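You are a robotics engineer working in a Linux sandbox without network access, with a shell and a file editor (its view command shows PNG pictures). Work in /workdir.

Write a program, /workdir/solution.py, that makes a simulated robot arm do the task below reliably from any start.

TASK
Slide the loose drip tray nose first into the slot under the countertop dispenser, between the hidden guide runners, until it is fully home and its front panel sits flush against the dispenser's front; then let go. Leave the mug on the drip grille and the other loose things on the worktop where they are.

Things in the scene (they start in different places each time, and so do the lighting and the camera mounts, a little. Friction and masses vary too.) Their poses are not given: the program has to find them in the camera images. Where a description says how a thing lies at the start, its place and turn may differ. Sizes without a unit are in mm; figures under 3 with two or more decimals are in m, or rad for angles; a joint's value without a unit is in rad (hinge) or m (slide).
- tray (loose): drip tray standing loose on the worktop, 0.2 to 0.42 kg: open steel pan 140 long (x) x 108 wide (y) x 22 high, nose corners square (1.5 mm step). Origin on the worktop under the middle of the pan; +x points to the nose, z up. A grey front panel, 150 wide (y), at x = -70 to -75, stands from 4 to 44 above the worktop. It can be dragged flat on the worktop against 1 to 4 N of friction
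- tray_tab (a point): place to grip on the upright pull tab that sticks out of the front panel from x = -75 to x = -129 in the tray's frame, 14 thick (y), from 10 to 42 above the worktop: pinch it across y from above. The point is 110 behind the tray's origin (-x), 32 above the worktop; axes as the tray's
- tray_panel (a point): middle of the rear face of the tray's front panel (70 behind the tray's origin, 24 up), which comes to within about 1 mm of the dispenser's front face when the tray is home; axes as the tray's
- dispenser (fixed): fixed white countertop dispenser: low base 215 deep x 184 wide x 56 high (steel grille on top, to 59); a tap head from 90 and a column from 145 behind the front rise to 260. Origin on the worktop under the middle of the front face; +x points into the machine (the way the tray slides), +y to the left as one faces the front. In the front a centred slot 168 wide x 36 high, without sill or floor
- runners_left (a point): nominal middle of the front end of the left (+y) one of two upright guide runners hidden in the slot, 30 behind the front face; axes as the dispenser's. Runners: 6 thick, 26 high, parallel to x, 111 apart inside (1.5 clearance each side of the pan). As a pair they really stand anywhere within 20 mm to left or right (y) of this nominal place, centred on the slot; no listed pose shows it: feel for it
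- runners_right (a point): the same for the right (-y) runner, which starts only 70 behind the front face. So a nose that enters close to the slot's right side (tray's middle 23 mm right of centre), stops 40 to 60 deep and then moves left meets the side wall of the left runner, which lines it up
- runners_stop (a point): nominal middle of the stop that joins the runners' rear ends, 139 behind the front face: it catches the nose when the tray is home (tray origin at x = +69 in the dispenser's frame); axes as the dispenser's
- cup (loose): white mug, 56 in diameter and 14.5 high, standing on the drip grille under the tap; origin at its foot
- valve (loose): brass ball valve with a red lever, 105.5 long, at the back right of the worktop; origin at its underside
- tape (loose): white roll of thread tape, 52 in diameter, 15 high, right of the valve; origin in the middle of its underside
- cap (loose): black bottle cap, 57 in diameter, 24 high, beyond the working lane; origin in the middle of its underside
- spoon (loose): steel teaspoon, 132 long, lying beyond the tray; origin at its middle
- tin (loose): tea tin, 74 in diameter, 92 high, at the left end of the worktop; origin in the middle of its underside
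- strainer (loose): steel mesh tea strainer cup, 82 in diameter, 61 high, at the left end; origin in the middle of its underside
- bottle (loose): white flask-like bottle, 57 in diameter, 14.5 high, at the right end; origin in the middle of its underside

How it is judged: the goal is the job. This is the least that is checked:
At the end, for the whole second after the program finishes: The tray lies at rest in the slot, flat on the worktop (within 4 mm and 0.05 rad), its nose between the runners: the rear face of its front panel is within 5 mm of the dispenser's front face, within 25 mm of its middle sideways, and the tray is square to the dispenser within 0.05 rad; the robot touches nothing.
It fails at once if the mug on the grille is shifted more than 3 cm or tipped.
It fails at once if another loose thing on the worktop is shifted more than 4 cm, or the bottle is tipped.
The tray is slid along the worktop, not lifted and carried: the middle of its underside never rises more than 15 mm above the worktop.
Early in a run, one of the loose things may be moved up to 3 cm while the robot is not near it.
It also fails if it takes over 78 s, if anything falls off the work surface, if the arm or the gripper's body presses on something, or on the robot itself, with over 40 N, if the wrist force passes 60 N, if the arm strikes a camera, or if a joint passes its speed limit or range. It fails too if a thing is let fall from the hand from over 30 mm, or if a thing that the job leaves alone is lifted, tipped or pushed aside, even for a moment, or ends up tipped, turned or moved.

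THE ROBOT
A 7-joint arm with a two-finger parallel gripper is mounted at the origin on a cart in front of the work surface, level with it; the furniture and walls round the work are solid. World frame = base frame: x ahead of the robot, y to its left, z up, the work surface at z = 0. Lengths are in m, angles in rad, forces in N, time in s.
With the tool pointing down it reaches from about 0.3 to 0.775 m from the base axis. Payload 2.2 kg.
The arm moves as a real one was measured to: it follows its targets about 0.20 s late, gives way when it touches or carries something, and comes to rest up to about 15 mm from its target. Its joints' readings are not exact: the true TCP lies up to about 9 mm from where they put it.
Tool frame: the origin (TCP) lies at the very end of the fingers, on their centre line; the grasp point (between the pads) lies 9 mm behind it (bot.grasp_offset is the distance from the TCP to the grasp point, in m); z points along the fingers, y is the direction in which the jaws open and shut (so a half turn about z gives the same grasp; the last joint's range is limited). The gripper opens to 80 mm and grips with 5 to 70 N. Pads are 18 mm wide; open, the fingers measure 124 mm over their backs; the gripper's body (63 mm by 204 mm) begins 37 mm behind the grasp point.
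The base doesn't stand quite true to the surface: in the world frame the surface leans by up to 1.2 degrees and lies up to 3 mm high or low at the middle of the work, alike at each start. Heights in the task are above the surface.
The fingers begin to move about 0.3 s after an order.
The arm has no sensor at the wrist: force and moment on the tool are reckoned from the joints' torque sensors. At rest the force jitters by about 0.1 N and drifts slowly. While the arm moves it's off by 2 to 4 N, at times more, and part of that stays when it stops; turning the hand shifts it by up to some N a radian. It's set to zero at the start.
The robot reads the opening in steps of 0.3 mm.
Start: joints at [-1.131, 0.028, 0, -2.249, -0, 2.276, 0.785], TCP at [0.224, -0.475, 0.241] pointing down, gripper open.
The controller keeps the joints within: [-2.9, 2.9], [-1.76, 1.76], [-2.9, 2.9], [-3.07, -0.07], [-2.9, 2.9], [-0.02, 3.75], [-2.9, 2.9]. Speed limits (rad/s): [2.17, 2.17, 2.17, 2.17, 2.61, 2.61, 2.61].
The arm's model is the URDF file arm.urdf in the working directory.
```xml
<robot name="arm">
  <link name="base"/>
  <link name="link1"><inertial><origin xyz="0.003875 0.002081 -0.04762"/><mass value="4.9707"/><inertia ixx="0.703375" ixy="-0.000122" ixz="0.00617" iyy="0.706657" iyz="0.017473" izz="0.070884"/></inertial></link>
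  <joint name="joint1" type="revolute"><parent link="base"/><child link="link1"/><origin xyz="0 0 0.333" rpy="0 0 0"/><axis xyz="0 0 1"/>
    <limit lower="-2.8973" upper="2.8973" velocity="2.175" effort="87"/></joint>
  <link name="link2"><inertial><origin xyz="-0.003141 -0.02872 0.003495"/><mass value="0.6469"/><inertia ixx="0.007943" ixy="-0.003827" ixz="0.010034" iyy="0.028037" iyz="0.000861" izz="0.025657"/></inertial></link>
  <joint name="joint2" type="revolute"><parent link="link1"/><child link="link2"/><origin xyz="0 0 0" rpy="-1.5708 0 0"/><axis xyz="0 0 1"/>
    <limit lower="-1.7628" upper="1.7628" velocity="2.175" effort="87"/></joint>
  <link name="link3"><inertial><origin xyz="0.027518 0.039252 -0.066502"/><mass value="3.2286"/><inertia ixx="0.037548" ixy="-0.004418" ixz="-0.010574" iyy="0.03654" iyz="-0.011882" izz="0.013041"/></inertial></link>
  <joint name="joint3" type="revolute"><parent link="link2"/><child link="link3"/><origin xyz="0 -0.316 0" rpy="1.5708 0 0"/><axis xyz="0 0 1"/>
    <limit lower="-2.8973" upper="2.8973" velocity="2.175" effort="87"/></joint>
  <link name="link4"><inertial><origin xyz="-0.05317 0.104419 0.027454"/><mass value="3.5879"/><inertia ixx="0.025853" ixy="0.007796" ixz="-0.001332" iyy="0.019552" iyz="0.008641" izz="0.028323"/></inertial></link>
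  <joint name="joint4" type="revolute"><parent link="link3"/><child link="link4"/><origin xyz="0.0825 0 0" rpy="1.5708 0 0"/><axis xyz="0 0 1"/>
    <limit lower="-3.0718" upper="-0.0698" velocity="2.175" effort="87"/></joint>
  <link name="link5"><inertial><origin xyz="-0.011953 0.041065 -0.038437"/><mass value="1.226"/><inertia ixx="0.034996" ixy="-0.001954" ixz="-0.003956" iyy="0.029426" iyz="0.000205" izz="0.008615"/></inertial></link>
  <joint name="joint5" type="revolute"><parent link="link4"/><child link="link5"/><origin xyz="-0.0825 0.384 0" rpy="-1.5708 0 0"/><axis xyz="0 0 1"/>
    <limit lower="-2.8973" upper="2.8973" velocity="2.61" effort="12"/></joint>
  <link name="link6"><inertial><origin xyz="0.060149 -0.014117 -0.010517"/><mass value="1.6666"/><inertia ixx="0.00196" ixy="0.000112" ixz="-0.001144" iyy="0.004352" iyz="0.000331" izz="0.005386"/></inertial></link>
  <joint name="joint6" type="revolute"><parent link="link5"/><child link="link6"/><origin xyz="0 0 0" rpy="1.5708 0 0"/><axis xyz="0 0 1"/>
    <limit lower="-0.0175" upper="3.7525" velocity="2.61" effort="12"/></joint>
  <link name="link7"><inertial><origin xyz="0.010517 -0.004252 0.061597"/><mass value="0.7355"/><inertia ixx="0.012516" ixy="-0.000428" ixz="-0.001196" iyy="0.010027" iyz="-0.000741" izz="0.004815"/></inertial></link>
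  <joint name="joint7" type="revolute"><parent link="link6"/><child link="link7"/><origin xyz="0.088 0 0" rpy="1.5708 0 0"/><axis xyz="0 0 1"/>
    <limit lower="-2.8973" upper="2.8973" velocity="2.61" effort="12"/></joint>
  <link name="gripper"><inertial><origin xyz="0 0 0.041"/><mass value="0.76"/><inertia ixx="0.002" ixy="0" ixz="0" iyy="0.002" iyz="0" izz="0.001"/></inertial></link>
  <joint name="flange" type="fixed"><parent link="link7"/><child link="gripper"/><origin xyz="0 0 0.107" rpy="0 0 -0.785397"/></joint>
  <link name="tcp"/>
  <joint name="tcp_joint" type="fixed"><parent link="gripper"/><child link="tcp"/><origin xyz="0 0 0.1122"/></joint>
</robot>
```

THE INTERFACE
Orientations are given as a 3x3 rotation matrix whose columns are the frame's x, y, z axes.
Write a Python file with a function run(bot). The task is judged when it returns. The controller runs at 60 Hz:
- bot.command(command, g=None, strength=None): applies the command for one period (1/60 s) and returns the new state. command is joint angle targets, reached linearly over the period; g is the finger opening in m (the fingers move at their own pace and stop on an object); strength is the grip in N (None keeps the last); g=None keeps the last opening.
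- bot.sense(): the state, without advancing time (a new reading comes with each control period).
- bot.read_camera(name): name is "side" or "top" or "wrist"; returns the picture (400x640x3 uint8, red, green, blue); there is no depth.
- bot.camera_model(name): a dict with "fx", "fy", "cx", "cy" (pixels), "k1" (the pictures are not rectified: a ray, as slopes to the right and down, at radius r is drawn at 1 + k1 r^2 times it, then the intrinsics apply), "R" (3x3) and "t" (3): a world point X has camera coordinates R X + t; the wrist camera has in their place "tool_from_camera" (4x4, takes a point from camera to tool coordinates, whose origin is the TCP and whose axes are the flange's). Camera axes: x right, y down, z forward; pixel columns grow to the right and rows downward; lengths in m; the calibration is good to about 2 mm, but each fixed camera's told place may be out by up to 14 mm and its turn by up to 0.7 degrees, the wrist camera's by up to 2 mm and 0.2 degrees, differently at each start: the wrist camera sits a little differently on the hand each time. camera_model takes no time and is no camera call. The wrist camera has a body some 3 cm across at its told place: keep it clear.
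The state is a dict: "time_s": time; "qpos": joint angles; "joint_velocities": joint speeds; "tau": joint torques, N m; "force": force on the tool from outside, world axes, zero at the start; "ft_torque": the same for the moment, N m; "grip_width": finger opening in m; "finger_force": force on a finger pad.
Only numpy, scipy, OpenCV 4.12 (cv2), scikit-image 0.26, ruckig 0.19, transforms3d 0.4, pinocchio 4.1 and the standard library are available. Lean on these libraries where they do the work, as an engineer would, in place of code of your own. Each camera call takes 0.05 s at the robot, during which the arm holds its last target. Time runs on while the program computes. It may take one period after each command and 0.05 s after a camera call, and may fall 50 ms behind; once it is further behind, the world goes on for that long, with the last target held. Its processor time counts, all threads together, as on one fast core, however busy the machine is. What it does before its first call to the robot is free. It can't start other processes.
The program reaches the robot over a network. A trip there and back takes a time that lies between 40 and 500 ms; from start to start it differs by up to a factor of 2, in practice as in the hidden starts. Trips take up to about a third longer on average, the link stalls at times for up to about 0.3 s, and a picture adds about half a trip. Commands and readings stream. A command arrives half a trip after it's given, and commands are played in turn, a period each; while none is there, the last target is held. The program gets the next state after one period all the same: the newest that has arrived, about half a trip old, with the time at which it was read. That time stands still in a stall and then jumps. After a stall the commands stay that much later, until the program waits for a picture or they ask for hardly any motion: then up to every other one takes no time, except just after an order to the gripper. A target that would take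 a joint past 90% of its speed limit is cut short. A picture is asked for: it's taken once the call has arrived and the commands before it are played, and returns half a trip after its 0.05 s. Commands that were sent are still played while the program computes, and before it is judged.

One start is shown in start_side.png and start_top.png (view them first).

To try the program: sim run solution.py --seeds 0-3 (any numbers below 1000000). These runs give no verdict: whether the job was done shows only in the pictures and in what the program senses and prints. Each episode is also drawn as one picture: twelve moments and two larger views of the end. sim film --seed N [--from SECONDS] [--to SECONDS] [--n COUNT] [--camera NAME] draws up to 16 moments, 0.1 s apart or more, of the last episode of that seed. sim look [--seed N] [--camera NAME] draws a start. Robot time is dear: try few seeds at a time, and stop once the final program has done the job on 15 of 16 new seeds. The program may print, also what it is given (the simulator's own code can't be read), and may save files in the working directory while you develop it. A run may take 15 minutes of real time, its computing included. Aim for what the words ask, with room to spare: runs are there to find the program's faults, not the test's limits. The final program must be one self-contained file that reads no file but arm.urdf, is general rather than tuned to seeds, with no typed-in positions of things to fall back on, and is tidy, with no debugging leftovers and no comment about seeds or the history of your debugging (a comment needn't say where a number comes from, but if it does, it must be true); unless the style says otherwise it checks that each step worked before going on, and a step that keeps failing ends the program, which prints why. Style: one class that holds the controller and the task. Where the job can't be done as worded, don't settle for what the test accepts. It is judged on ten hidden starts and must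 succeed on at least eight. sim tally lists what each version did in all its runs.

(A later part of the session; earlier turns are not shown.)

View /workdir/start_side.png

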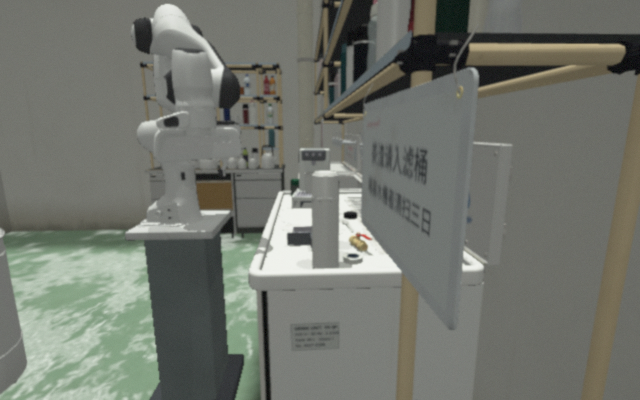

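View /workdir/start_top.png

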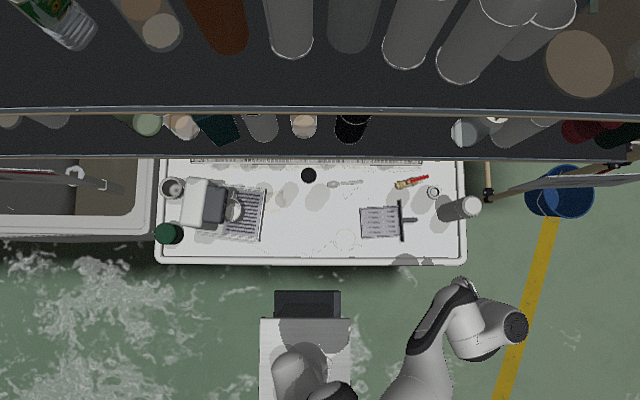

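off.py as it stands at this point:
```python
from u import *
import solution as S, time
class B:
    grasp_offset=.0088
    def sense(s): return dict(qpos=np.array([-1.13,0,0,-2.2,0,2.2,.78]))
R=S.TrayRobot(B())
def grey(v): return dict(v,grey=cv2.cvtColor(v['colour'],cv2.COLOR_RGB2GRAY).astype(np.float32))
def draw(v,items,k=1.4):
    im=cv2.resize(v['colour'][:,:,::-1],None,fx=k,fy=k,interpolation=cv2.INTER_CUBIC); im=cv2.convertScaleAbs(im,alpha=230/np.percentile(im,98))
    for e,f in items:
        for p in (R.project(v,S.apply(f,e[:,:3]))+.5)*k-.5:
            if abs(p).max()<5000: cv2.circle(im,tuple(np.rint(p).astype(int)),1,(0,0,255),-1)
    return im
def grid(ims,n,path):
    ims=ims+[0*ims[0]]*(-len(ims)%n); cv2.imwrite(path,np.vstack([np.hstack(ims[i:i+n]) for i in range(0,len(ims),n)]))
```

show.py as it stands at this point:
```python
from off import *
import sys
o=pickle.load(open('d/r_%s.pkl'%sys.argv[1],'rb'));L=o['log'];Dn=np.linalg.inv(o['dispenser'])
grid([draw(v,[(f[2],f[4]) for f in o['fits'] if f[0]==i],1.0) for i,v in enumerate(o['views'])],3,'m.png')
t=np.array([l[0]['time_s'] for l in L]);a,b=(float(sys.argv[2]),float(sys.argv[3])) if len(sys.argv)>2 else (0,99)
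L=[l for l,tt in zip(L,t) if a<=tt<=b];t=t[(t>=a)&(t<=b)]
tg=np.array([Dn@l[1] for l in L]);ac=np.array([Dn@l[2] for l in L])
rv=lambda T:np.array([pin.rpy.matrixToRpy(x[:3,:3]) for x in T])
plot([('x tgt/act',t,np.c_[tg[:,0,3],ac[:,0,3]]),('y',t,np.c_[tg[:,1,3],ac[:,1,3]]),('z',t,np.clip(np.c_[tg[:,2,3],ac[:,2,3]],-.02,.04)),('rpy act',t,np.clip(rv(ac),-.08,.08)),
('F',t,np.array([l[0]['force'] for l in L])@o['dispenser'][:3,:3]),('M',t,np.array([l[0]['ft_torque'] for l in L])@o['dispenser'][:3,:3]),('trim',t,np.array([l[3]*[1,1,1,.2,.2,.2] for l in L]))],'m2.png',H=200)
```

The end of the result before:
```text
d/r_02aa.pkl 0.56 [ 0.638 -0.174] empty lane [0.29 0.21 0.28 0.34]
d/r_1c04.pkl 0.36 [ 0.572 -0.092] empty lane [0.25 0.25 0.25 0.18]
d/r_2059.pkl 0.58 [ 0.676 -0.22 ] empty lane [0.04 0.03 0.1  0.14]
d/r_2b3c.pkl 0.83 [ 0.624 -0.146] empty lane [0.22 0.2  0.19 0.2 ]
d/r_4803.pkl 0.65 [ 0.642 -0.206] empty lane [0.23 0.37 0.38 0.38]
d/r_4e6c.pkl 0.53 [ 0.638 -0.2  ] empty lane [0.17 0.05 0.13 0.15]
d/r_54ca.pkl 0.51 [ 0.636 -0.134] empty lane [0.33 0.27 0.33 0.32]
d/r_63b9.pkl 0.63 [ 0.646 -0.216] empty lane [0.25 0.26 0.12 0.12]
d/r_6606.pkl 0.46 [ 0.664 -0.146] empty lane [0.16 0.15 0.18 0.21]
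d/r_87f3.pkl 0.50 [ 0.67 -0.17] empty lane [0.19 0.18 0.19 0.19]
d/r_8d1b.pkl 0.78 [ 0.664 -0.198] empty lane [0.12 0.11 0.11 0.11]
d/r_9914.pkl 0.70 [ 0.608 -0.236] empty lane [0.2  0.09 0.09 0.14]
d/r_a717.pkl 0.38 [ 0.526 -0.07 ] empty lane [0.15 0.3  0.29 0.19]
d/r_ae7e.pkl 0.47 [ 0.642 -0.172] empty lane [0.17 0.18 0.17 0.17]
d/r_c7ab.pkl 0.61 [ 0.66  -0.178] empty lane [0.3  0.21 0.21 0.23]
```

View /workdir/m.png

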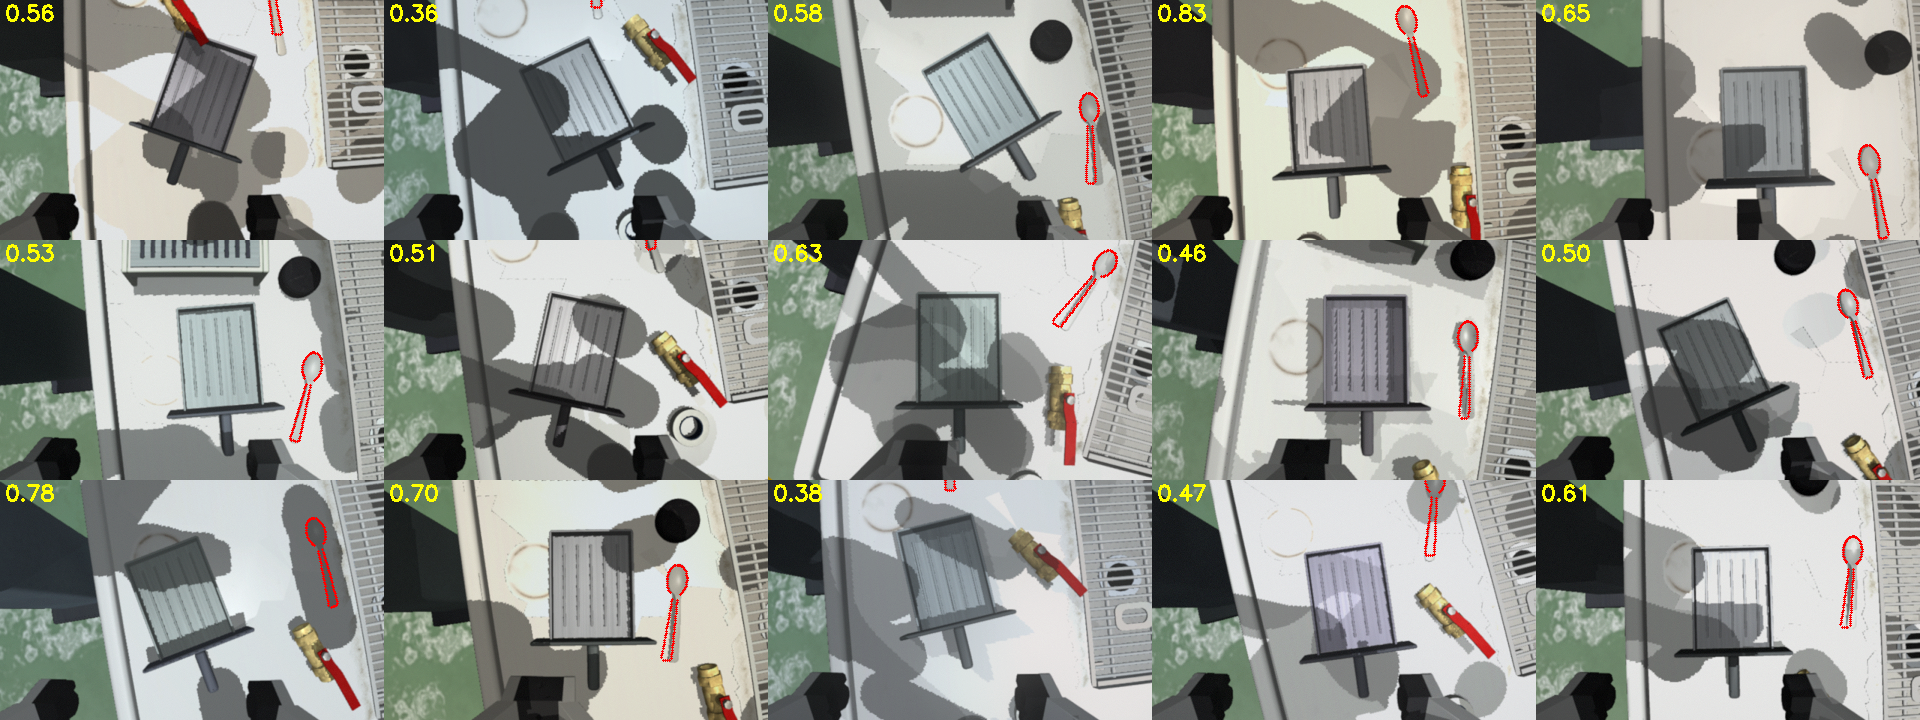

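```bash
cd /workdir && for r in 2016,1005 3001-3004 3005-3008; do sim run solution.py --seeds $r | grep -v drawn; sim tally | tail -1; done
```

```text
seed 2016: ran (52.12 s, 2.08 s of it while the program computed)
  peaks (forces smoothed over 0.04 s; joint_speed as a share of its limit): {'wrist_N': 16.82, 'joint_speed': 0.42}
  printed:
    Panel gap 0.9 mm, side 19.7 mm, yaw 0.004 rad
seed 1005: ran (61.56 s, 2.42 s of it while the program computed)
  peaks (forces smoothed over 0.04 s; joint_speed as a share of its limit): {'wrist_N': 18.32, 'joint_speed': 0.42}
  printed:
    Panel gap 1.3 mm, side 21.1 mm, yaw 0.005 rad
2 run
version 13, solution.py as it stands: 2 runs, on seeds 1005,2016; peak wrist force 18 N, highest fall 0 mm, largest shift of a thing to be left alone 0 mm
seed 3001: ran (51.67 s, 2.15 s of it while the program computed)
  peaks (forces smoothed over 0.04 s; joint_speed as a share of its limit): {'wrist_N': 17.6, 'joint_speed': 0.42}
  printed:
    Panel gap 1.3 mm, side 9.2 mm, yaw 0.005 rad
seed 3002: ran (54.57 s, 2.59 s of it while the program computed)
  peaks (forces smoothed over 0.04 s; joint_speed as a share of its limit): {'wrist_N': 18.67, 'joint_speed': 0.41}
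  printed:
    Panel gap 1.5 mm, side 17.8 mm, yaw 0.005 rad
seed 3003: ran (53.38 s, 2.33 s of it while the program computed)
  peaks (forces smoothed over 0.04 s; joint_speed as a share of its limit): {'wrist_N': 19.08, 'joint_speed': 0.39}
  printed:
    Panel gap 1.4 mm, side 10.5 mm, yaw 0.004 rad
seed 3004: ran (53.57 s, 2.67 s of it while the program computed)
  peaks (forces smoothed over 0.04 s; joint_speed as a share of its limit): {'wrist_N': 17.5, 'joint_speed': 0.41}
  printed:
    Panel gap 1.6 mm, side -11.0 mm, yaw 0.006 rad
4 run
version 13, solution.py as it stands: 6 runs, on seeds 1005,2016,3001-3004; peak wrist force 19 N, highest fall 0 mm, largest shift of a thing to be left alone 0 mm
seed 3005: ran (54.63 s, 2.24 s of it while the program computed)
  peaks (forces smoothed over 0.04 s; joint_speed as a share of its limit): {'wrist_N': 18.1, 'joint_speed': 0.4}
  printed:
    Panel gap 3.3 mm, side 15.6 mm, yaw 0.005 rad
seed 3006: ran (55.08 s, 2.09 s of it while the program computed)
  peaks (forces smoothed over 0.04 s; joint_speed as a share of its limit): {'wrist_N': 18.18, 'joint_speed': 0.42}
  printed:
    Panel gap 1.4 mm, side -1.4 mm, yaw 0.002 rad
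seed 3007: ran (12.67 s, 1.55 s of it while the program computed)
  peaks (forces smoothed over 0.04 s; joint_speed as a share of its limit): {'wrist_N': 1.3, 'joint_speed': 0.41}
  printed:
    Stopped: the tray cannot pass without pushing another thing aside
seed 3008: ran (57.78 s, 2.29 s of it while the program computed)
  peaks (forces smoothed over 0.04 s; joint_speed as a share of its limit): {'wrist_N': 17.41, 'joint_speed': 0.42}
  printed:
    Panel gap 1.1 mm, side 12.0 mm, yaw 0.004 rad
4 run
version 13, solution.py as it stands: 10 runs, on seeds 1005,2016,3001-3008; peak wrist force 19 N, highest fall 0 mm, largest shift of a thing to be left alone 0 mm
```

```bash
cd /workdir && python3 - <<'E'
from off import *
import glob
grid([cv2.imread(sorted(glob.glob(f'pics/film_*_{s}.png'))[-1])[675:] for s in(3005,3007)],1,'m.png')
E
```

View /workdir/m.png

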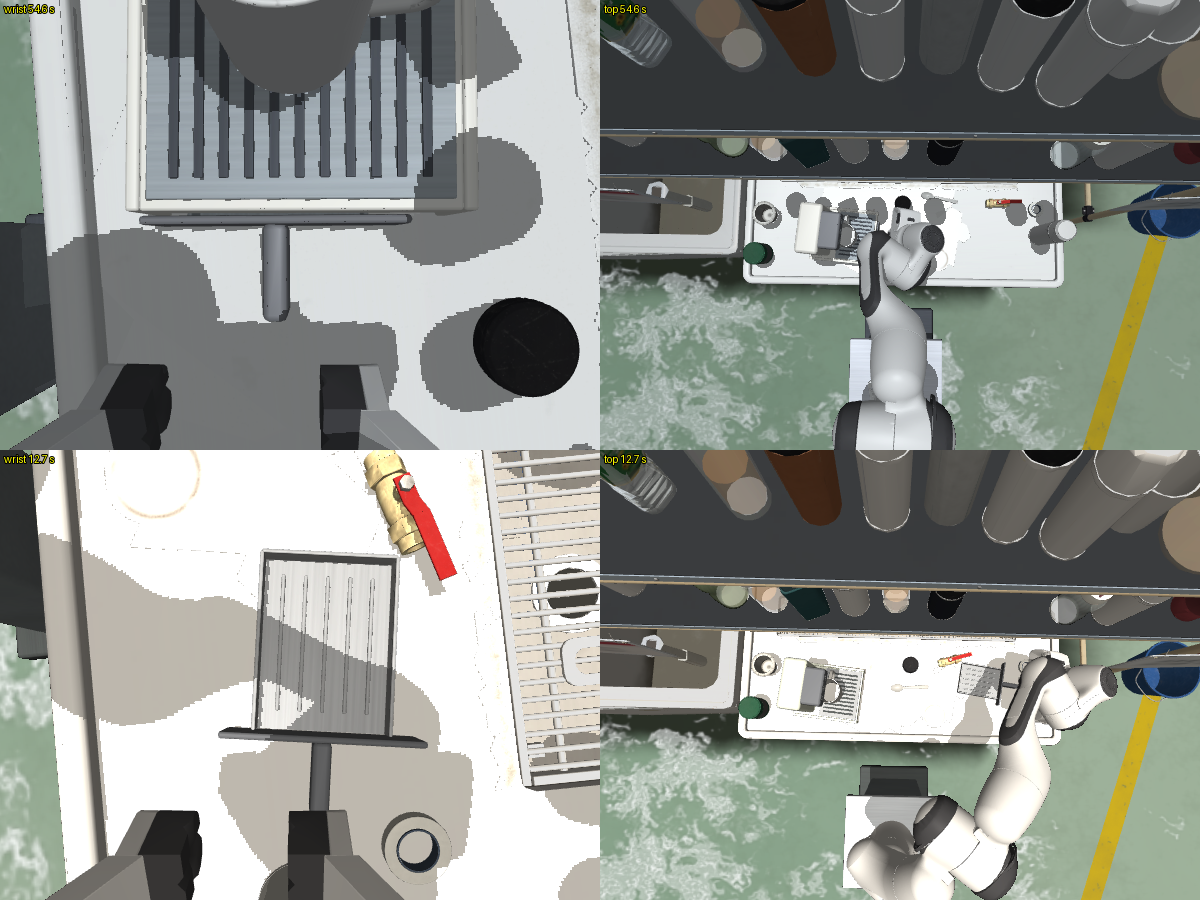

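```bash
cd /workdir && cat solution.py suffix.py > dev.py; sim run dev.py --seeds 3005 | tee out.txt | tail -14; python3 show.py $(grep -oP 'tag \K\w+' out.txt) 43 52; python3 - <<'E'
from u import *
import glob,os
for p in sorted(glob.glob('d/r_*.pkl'),key=os.path.getmtime):
    o=pickle.load(open(p,'rb'));L=o['log'];Dn=np.linalg.inv(o['dispenser'])
    x=np.array([(Dn@l[2])[0,3] for l in L]);w=np.array([l[0]['grip_width'] for l in L]);F=np.array([l[0]['force']@o['dispenser'][:3,0] for l in L])
    k=np.nonzero((w<.0145)&(w>.013)&(x>.12))[0]
    if len(k):print(p,'max %.4f release %.4f'%(x[k].max(),x[k[-1]]),'F min %.1f at release %.1f after %.1f'%(F[k].min(),F[k[-8:]].mean(),F[k[-1]+20:k[-1]+30].mean()))
E
```

View /workdir/m2.png

```text
    32.1 slide [ 0.006 -0.018  0.   ] False nose [-0.0033 -0.0212 -0.0015] load 3.5
    33.2 slide [ 0.022 -0.021  0.   ] False nose [ 0.0086 -0.021  -0.0019] load 3.04
    34.9 slide [ 0.055 -0.021  0.   ] False nose [ 0.0459 -0.023  -0.002 ] load 2.49
    40.7 slide [0.055 0.07  0.   ] True nose [ 0.0522  0.0174 -0.035 ] load 1.51
    41.7 slide [0.055  0.0174 0.    ] False nose [ 0.0531  0.0163 -0.0285] load 1.99
    46.5 slide [0.179  0.0174 0.    ] True nose [0.1452 0.0163 0.0006] load 14.1
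    at release [ 0.1453  0.016  -0.0017] 19.9
    49.7 fingers 0.0401 err [ 0.0033  0.0008 -0.0005  0.0009  0.0012 -0.0127]
    52.8 124 [0.66, 0.68, 0.7] [0.4933 0.1383 0.0005] -0.082 d [ 0.0003 -0.0064 -0.0002  0.0088] cpu 0.26
    52.8 351 [0.96, 0.96, 0.96, 0.97] [0.5027 0.0706 0.0027] -0.086 d [0.0004 0.0022 0.0018 0.0024] cpu 0.31
    Panel gap 3.3 mm, side 15.6 mm, yaw 0.005 rad
    tag b560 end 52.8
seed 3005 drawn, picture: /workdir/pics/film_61_3005.png
1 run
d/r_4803.pkl max 0.1445 release 0.1438 F min -10.6 at release 5.8 after 5.8
d/r_6606.pkl max 0.1435 release 0.1426 F min -20.0 at release -0.3 after 0.8
d/r_9914.pkl max 0.1436 release 0.1428 F min -22.6 at release -2.8 after -2.0
d/r_63b9.pkl max 0.1425 release 0.1415 F min -17.4 at release 2.8 after 3.1
d/r_87f3.pkl max 0.1433 release 0.1424 F min -22.3 at release -2.7 after -2.6
d/r_54ca.pkl max 0.1434 release 0.1425 F min -19.7 at release -3.6 after -3.0
d/r_ae7e.pkl max 0.1425 release 0.1413 F min -14.9 at release 1.9 after 1.6
d/r_8d1b.pkl max 0.1435 release 0.1425 F min -15.9 at release 3.4 after 3.3
d/r_2b3c.pkl max 0.1424 release 0.1415 F min -18.7 at release -1.4 after -1.6
d/r_1c04.pkl max 0.1429 release 0.1420 F min -20.1 at release -1.3 after -1.3
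d/r_4e6c.pkl max 0.1405 release 0.1395 F min -16.1 at release 0.5 after 0.4
d/r_b560.pkl max 0.1431 release 0.1423 F min -23.1 at release -4.9 after -4.2
```

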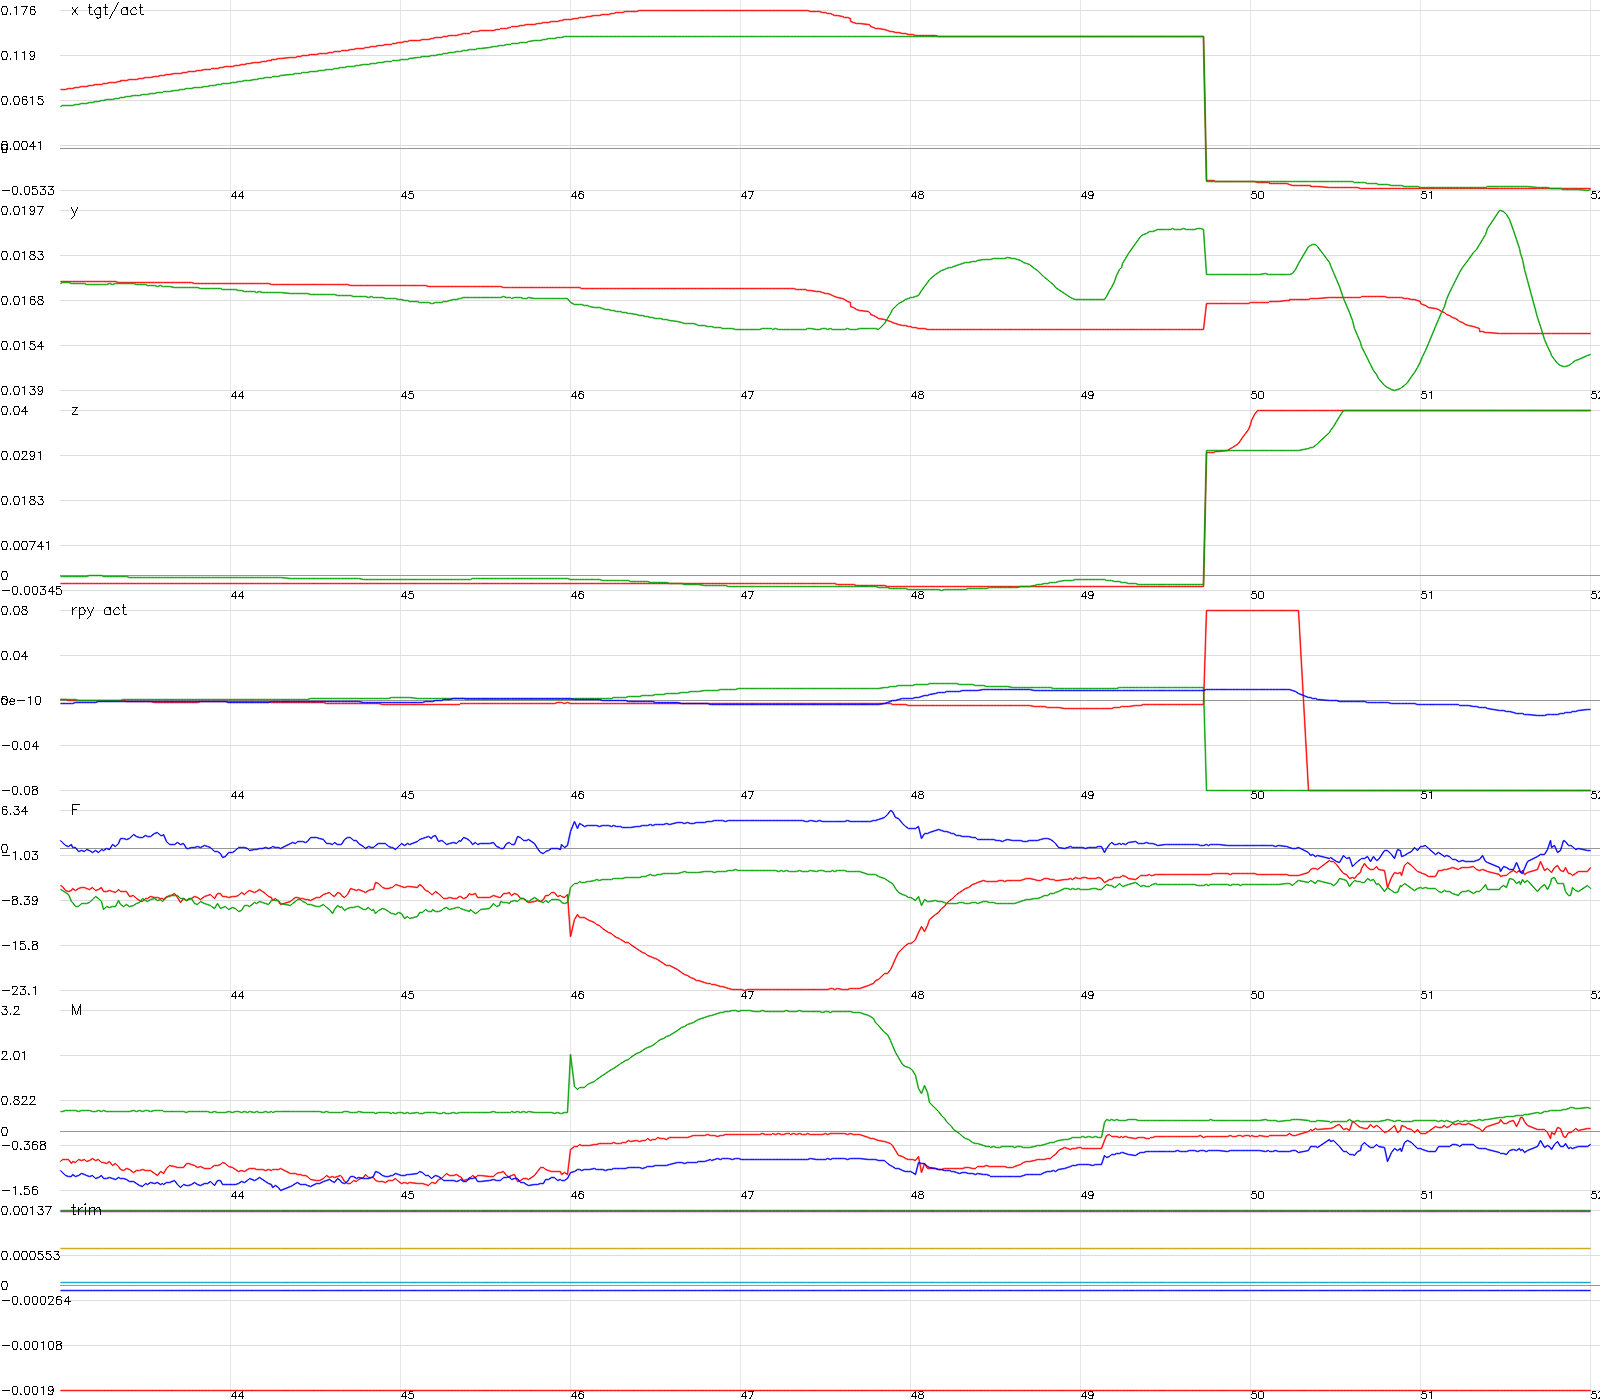

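```bash
cd /workdir && python3 - <<'E'
from off import *
ims=[]
for t in['b560','8d1b','87f3']:
    o=pickle.load(open('d/r_%s.pkl'%t,'rb'));v=o['views'][-1];T=o['fits'][-2][4];Dp=o['dispenser']
    u,w=np.meshgrid(np.arange(1400),np.arange(560));P=np.stack([.012-w/8000,.1-u/8000,0*u+.043],-1).reshape(-1,3)
    p=R.project(v,S.apply(Dp,P)).reshape(560,1400,2).astype(np.float32)
    im=cv2.remap(v['colour'][:,:,::-1].copy(),p[...,0],p[...,1],cv2.INTER_CUBIC);im=(255*(im/im.max())**.8).astype(np.uint8)
    for a in S.apply(np.linalg.inv(Dp)@T,S.HANDLE_EDGES[::2,:3]):cv2.circle(im,(round((.1-a[1])*8000),round((.012-a[0])*8000)),2,(0,0,255),-1)
    cv2.line(im,(0,144),(60,144),(0,255,0));cv2.line(im,(1340,144),(1400,144),(0,255,0));ims.append(im)
grid(ims,1,'m.png')
E
```

View /workdir/m.png

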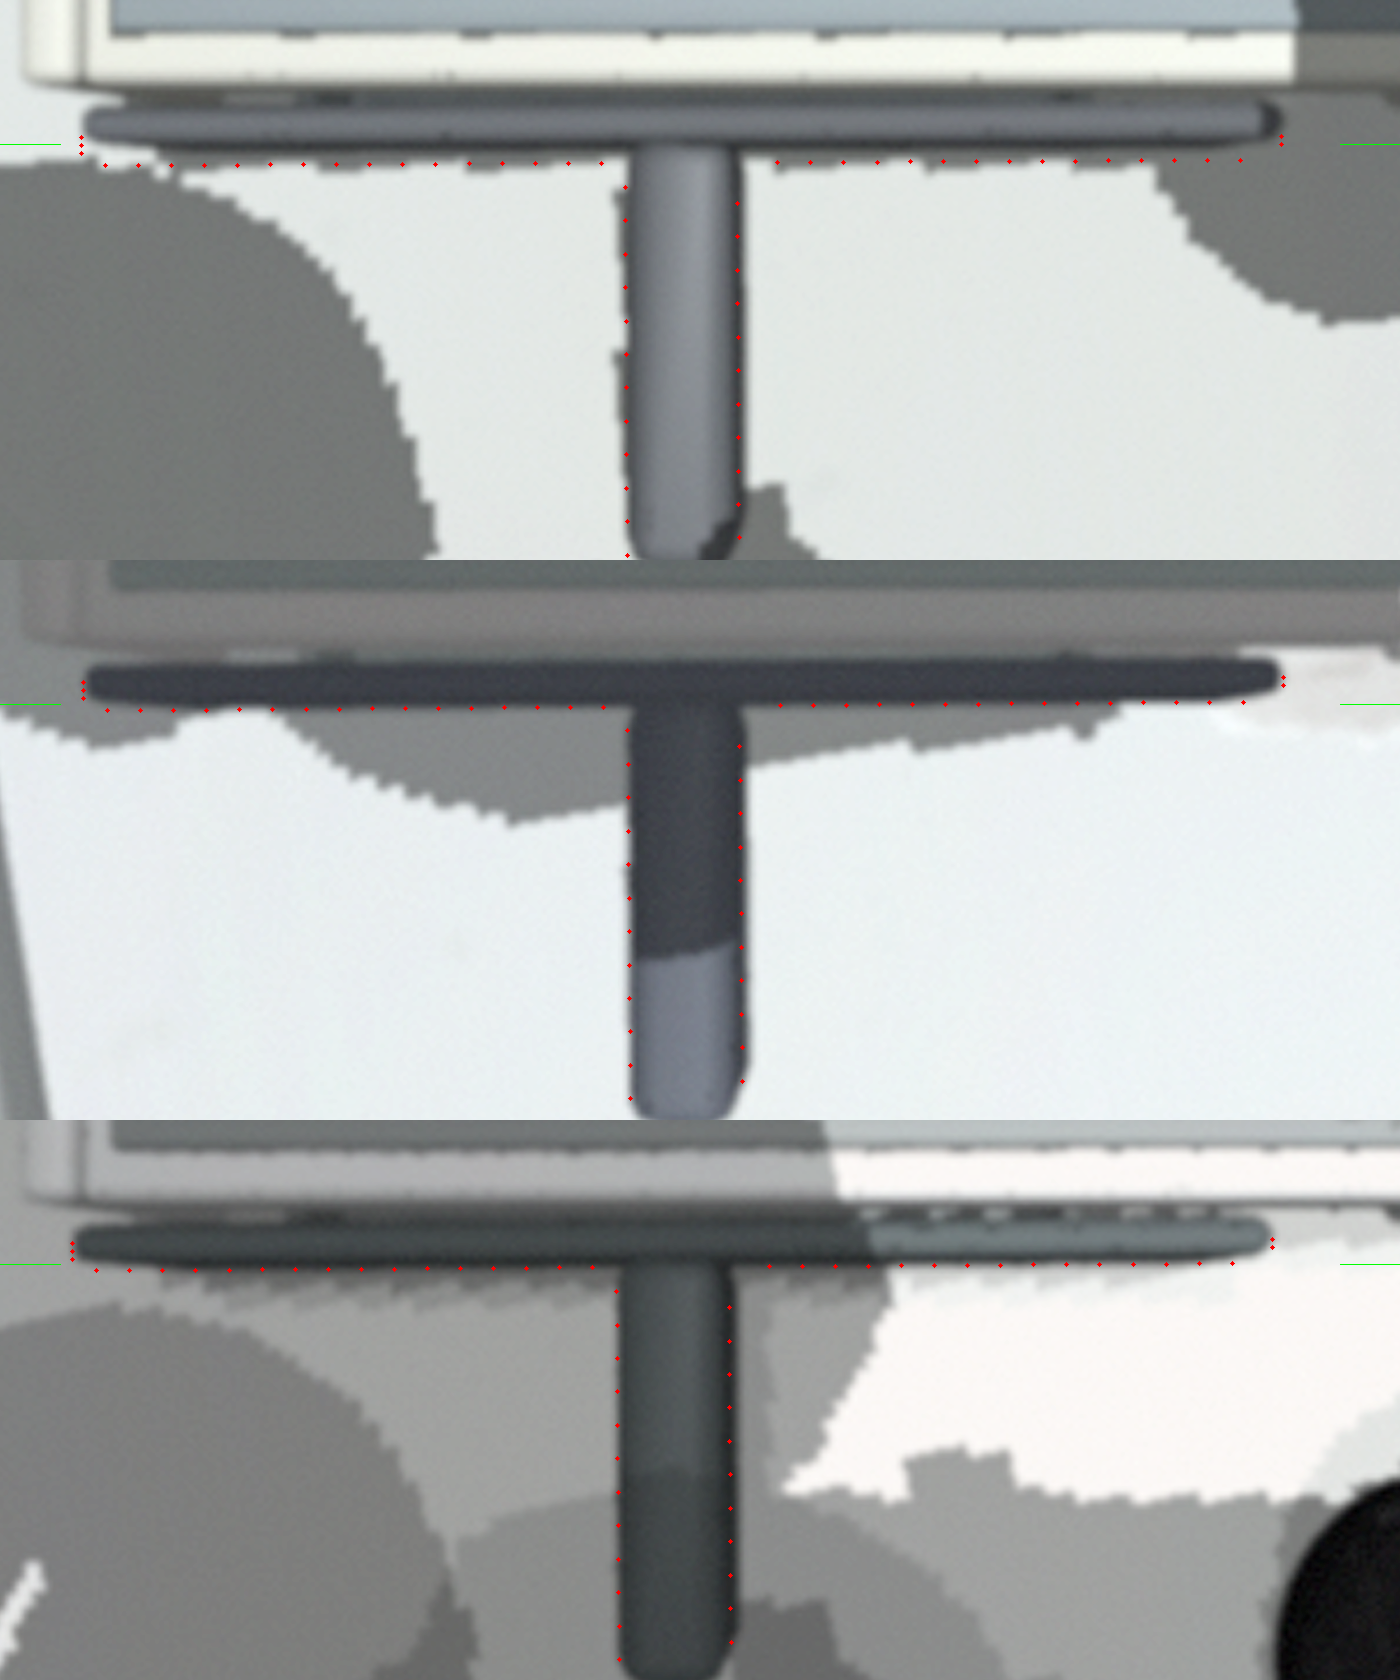

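```bash
cd /workdir && for r in 3009-3012 3013-3016; do sim run solution.py --seeds $r | grep -v drawn; done; sim tally; python3 - <<'E'
from off import *
import glob,os
ims=[]
for s in range(3001,3017):
    f=cv2.imread(sorted(glob.glob(f'pics/film_*_{s}.png'),key=os.path.getmtime)[0])
    a=np.hstack([cv2.resize(f[675:,:600],(240,180)),cv2.resize(f[830:990,730:1090],(405,180),interpolation=cv2.INTER_CUBIC)]);cv2.putText(a,str(s),(2,175),0,.6,(0,0,255),2);ims.append(a)
grid(ims,3,'m.png')
E
```

View /workdir/m.png

```text
seed 3009: ran (54.89 s, 2.28 s of it while the program computed)
  peaks (forces smoothed over 0.04 s; joint_speed as a share of its limit): {'wrist_N': 18.61, 'joint_speed': 0.44}
  printed:
    Panel gap 1.2 mm, side 16.5 mm, yaw 0.006 rad
seed 3010: ran (51.22 s, 2.54 s of it while the program computed)
  peaks (forces smoothed over 0.04 s; joint_speed as a share of its limit): {'wrist_N': 18.28, 'joint_speed': 0.41}
  printed:
    Panel gap 1.6 mm, side -8.5 mm, yaw 0.006 rad
seed 3011: ran (50.28 s, 2.08 s of it while the program computed)
  peaks (forces smoothed over 0.04 s; joint_speed as a share of its limit): {'wrist_N': 17.21, 'joint_speed': 0.43}
  printed:
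    Panel gap 1.2 mm, side -16.9 mm, yaw 0.003 rad
seed 3012: ran (51.26 s, 2.13 s of it while the program computed)
  peaks (forces smoothed over 0.04 s; joint_speed as a share of its limit): {'wrist_N': 18.39, 'joint_speed': 0.4}
  printed:
    Panel gap 1.2 mm, side 7.9 mm, yaw 0.004 rad
4 run
seed 3013: ran (50.33 s, 2.54 s of it while the program computed)
  peaks (forces smoothed over 0.04 s; joint_speed as a share of its limit): {'wrist_N': 17.32, 'joint_speed': 0.41}
  printed:
    Panel gap 1.3 mm, side -6.9 mm, yaw 0.007 rad
seed 3014: ran (57.08 s, 2.99 s of it while the program computed)
  peaks (forces smoothed over 0.04 s; joint_speed as a share of its limit): {'wrist_N': 17.08, 'joint_speed': 0.44}
  printed:
    Panel gap 3.0 mm, side 8.2 mm, yaw -0.032 rad
seed 3015: ran (53.05 s, 1.93 s of it while the program computed)
  peaks (forces smoothed over 0.04 s; joint_speed as a share of its limit): {'wrist_N': 18.92, 'joint_speed': 0.41}
  printed:
    Panel gap 1.1 mm, side 15.4 mm, yaw 0.005 rad
seed 3016: ran (50.27 s, 2.01 s of it while the program computed)
  peaks (forces smoothed over 0.04 s; joint_speed as a share of its limit): {'wrist_N': 17.27, 'joint_speed': 0.4}
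  printed:
    Panel gap 0.7 mm, side -16.0 mm, yaw 0.006 rad
4 run
versions 1-2: 4 runs
version 3, dev.py: 1 runs, on seeds 1; peak wrist force 17 N, highest fall 0 mm, largest shift of a thing to be left alone 0 mm
version 4, dev.py: 4 runs, on seeds 4,16-17,25; peak wrist force 21 N, highest fall 0 mm, largest shift of a thing to be left alone 0 mm
version 5, dev.py: 4 runs, on seeds 7,31,38,43; peak wrist force 17 N, highest fall 0 mm, largest shift of a thing to be left alone 0 mm
version 6, dev.py: 2 runs, on seeds 7,31; peak wrist force 18 N, highest fall 0 mm, largest shift of a thing to be left alone 0 mm
version 7, dev.py: 3 runs, on seeds 4,31,38; peak wrist force 23 N, highest fall 0 mm, largest shift of a thing to be left alone 0 mm
version 8, solution.py: 8 runs, on seeds 1001-1008; peak wrist force 27 N, highest fall 0 mm, largest shift of a thing to be left alone 188 mm
version 9, dev.py: 1 runs, on seeds 1004; peak wrist force 27 N, highest fall 0 mm, largest shift of a thing to be left alone 0 mm
version 10, dev.py: 6 runs, on seeds 56,226,1004-1005,2013,2016; peak wrist force 20 N, highest fall 0 mm, largest shift of a thing to be left alone 0 mm
version 11, dev.py: 1 runs, on seeds 38; peak wrist force 20 N, highest fall 0 mm, largest shift of a thing to be left alone 0 mm
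version 12, solution.py: 16 runs, on seeds 2001-2016; peak wrist force 19 N, highest fall 0 mm, largest shift of a thing to be left alone 0 mm
version 13, solution.py as it stands: 18 runs, on seeds 1005,2016,3001-3016; peak wrist force 19 N, highest fall 0 mm, largest shift of a thing to be left alone 0 mm
version 14, dev.py: 1 runs, on seeds 3005; peak wrist force 18 N, highest fall 0 mm, largest shift of a thing to be left alone 0 mm
```

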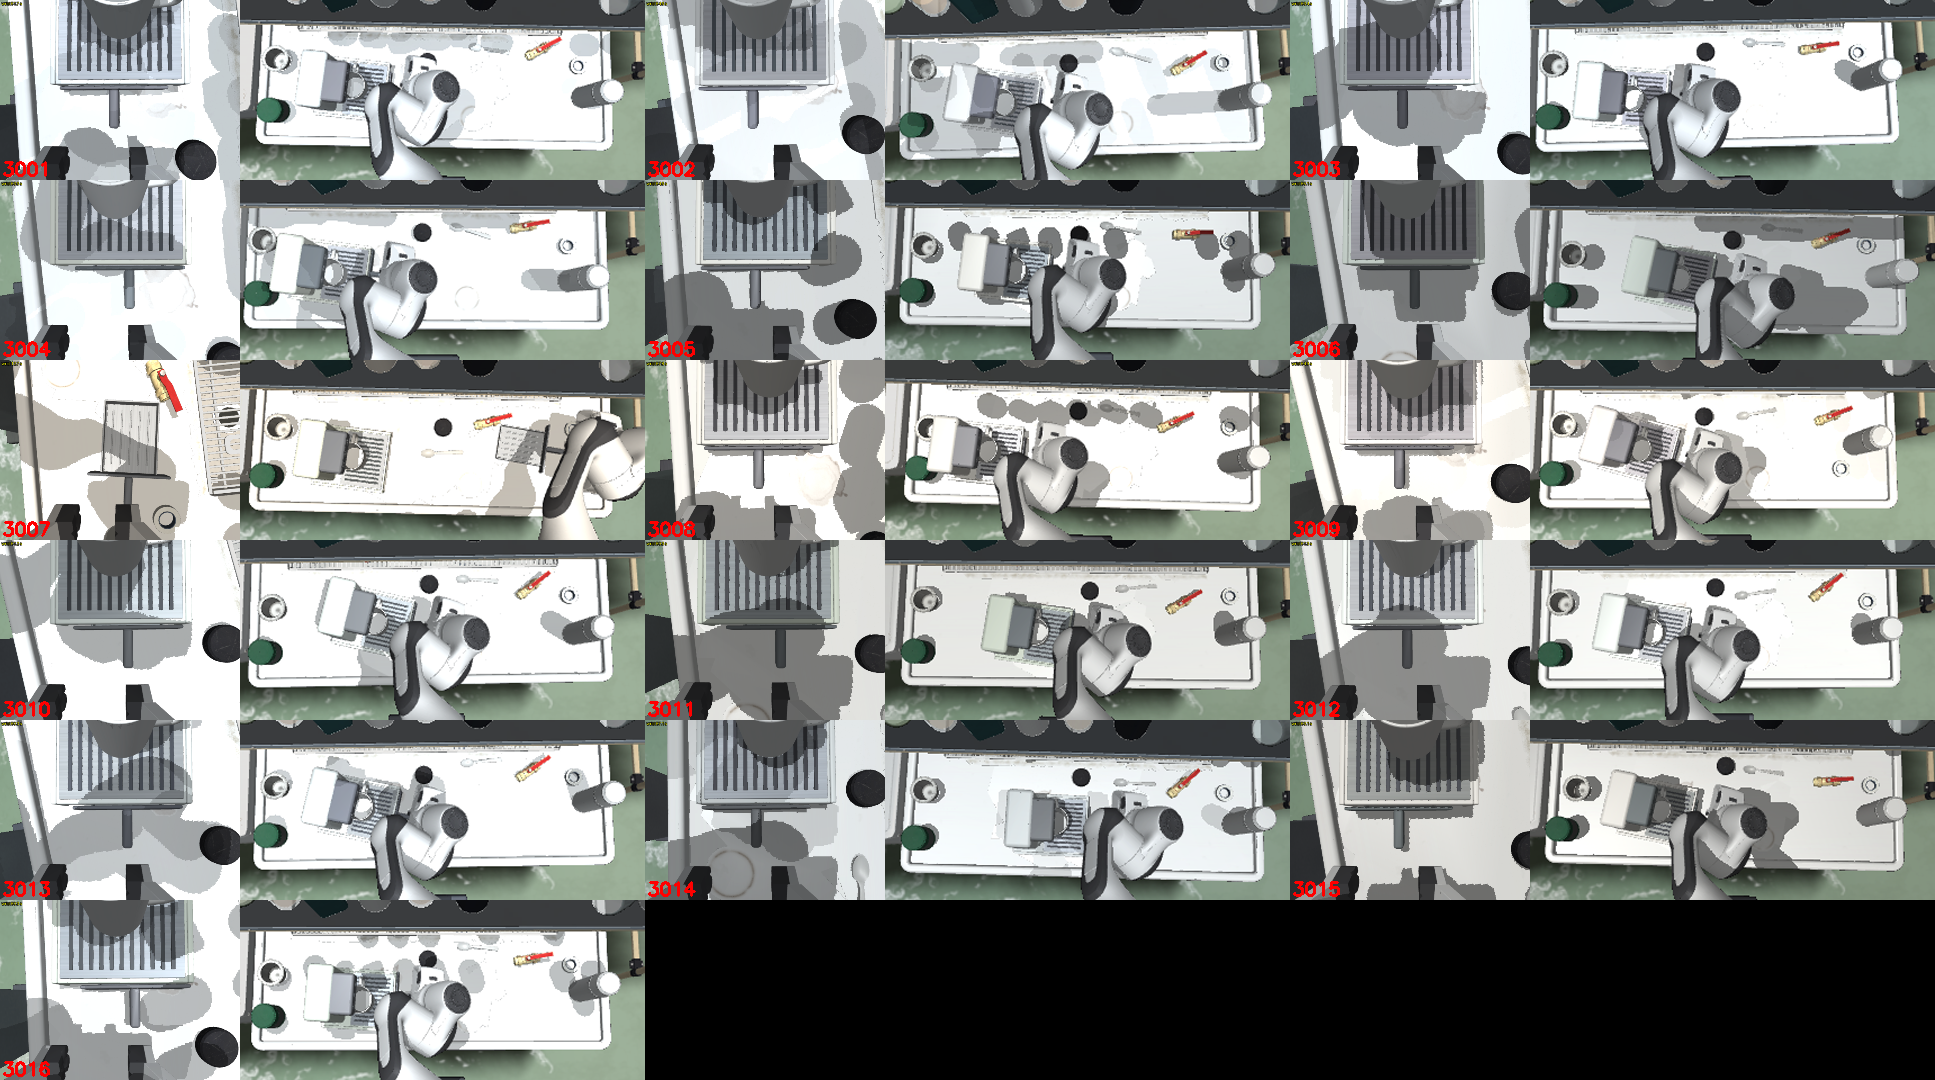

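```bash
cd /workdir && python3 -c "
import cv2,glob
f=cv2.imread(glob.glob('pics/film_*_3014.png')[0])[675:,:600]
cv2.imwrite('m.png',cv2.resize(f[150:350,100:500],None,fx=4,fy=4,interpolation=cv2.INTER_CUBIC))"; mkdir -p scratch && mv collect.py dev.py faults.py idn.py off.py plantest.py probe.py regress.py show.py sp*.py suffix.py toptest.py u.py v.py v8.py out.txt p_*.png m0.png m1.png m2.png d looks scratch/; rm -rf __pycache__; ls; grep -n -i "seed\|pickle\|open(" solution.py; sim tally | grep "as it stands"
```

View /workdir/m.png

```text
arm.urdf
m.png
pics
scratch
solution.py
start_side.png
start_top.png
version 13, solution.py as it stands: 18 runs, on seeds 1005,2016,3001-3016; peak wrist force 19 N, highest fall 0 mm, largest shift of a thing to be left alone 0 mm
```

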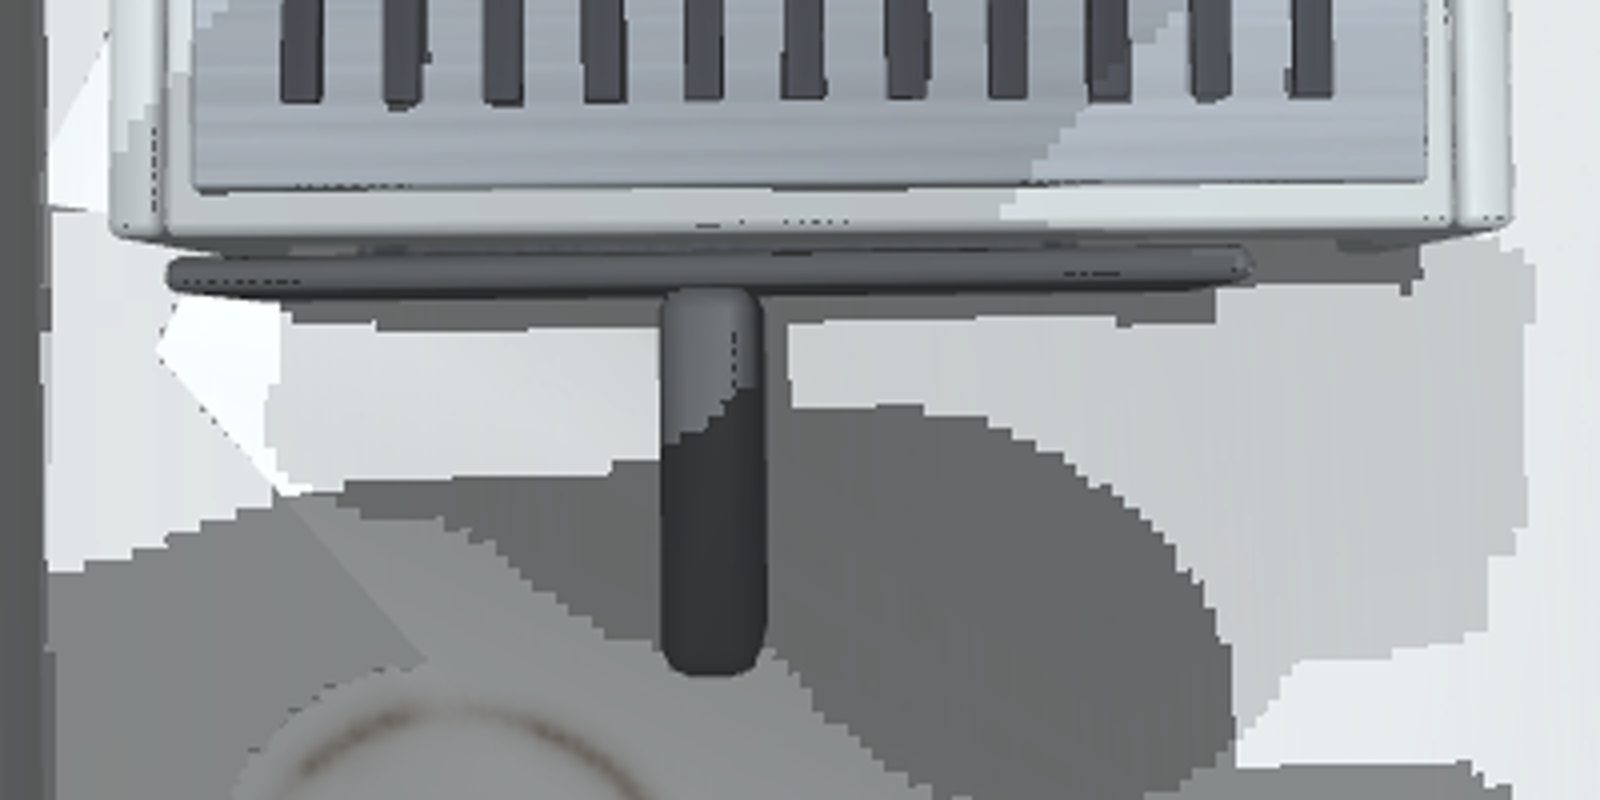

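```bash
cd /workdir && ls && python -m py_compile solution.py && echo compiles && wc -l solution.py && grep -n -i -E "seed|debug|imwrite|open\(|^class |^def " solution.py; sim tally | tail -45
```

```text
arm.urdf
m.png
pics
scratch
solution.py
start_side.png
start_top.png
compiles
726 solution.py
24:def pose(x=0.0, y=0.0, z=0.0, yaw=0.0):
29:def hand_pose(x, y, z, lean):
36:def yaw_of(frame):
40:def levelled(frame):
44:def apply(frame, points):
48:def difference(goal, frame):
53:def displaced(frame, step):
58:def edge(start, end, bright_side, spacing=4):
64:def oval(middle, half_length, half_width, rear=np.pi):
71:def patch(rear, front, half_width):
146:class TrayRobot:
725:def run(bot):
versions 1-2: 4 runs
version 3, dev.py: 1 runs, on seeds 1; peak wrist force 17 N, highest fall 0 mm, largest shift of a thing to be left alone 0 mm
version 4, dev.py: 4 runs, on seeds 4,16-17,25; peak wrist force 21 N, highest fall 0 mm, largest shift of a thing to be left alone 0 mm
version 5, dev.py: 4 runs, on seeds 7,31,38,43; peak wrist force 17 N, highest fall 0 mm, largest shift of a thing to be left alone 0 mm
version 6, dev.py: 2 runs, on seeds 7,31; peak wrist force 18 N, highest fall 0 mm, largest shift of a thing to be left alone 0 mm
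version 7, dev.py: 3 runs, on seeds 4,31,38; peak wrist force 23 N, highest fall 0 mm, largest shift of a thing to be left alone 0 mm
version 8, solution.py: 8 runs, on seeds 1001-1008; peak wrist force 27 N, highest fall 0 mm, largest shift of a thing to be left alone 188 mm
version 9, dev.py: 1 runs, on seeds 1004; peak wrist force 27 N, highest fall 0 mm, largest shift of a thing to be left alone 0 mm
version 10, dev.py: 6 runs, on seeds 56,226,1004-1005,2013,2016; peak wrist force 20 N, highest fall 0 mm, largest shift of a thing to be left alone 0 mm
version 11, dev.py: 1 runs, on seeds 38; peak wrist force 20 N, highest fall 0 mm, largest shift of a thing to be left alone 0 mm
version 12, solution.py: 16 runs, on seeds 2001-2016; peak wrist force 19 N, highest fall 0 mm, largest shift of a thing to be left alone 0 mm
version 13, solution.py as it stands: 18 runs, on seeds 1005,2016,3001-3016; peak wrist force 19 N, highest fall 0 mm, largest shift of a thing to be left alone 0 mm
version 14, dev.py: 1 runs, on seeds 3005; peak wrist force 18 N, highest fall 0 mm, largest shift of a thing to be left alone 0 mm
```

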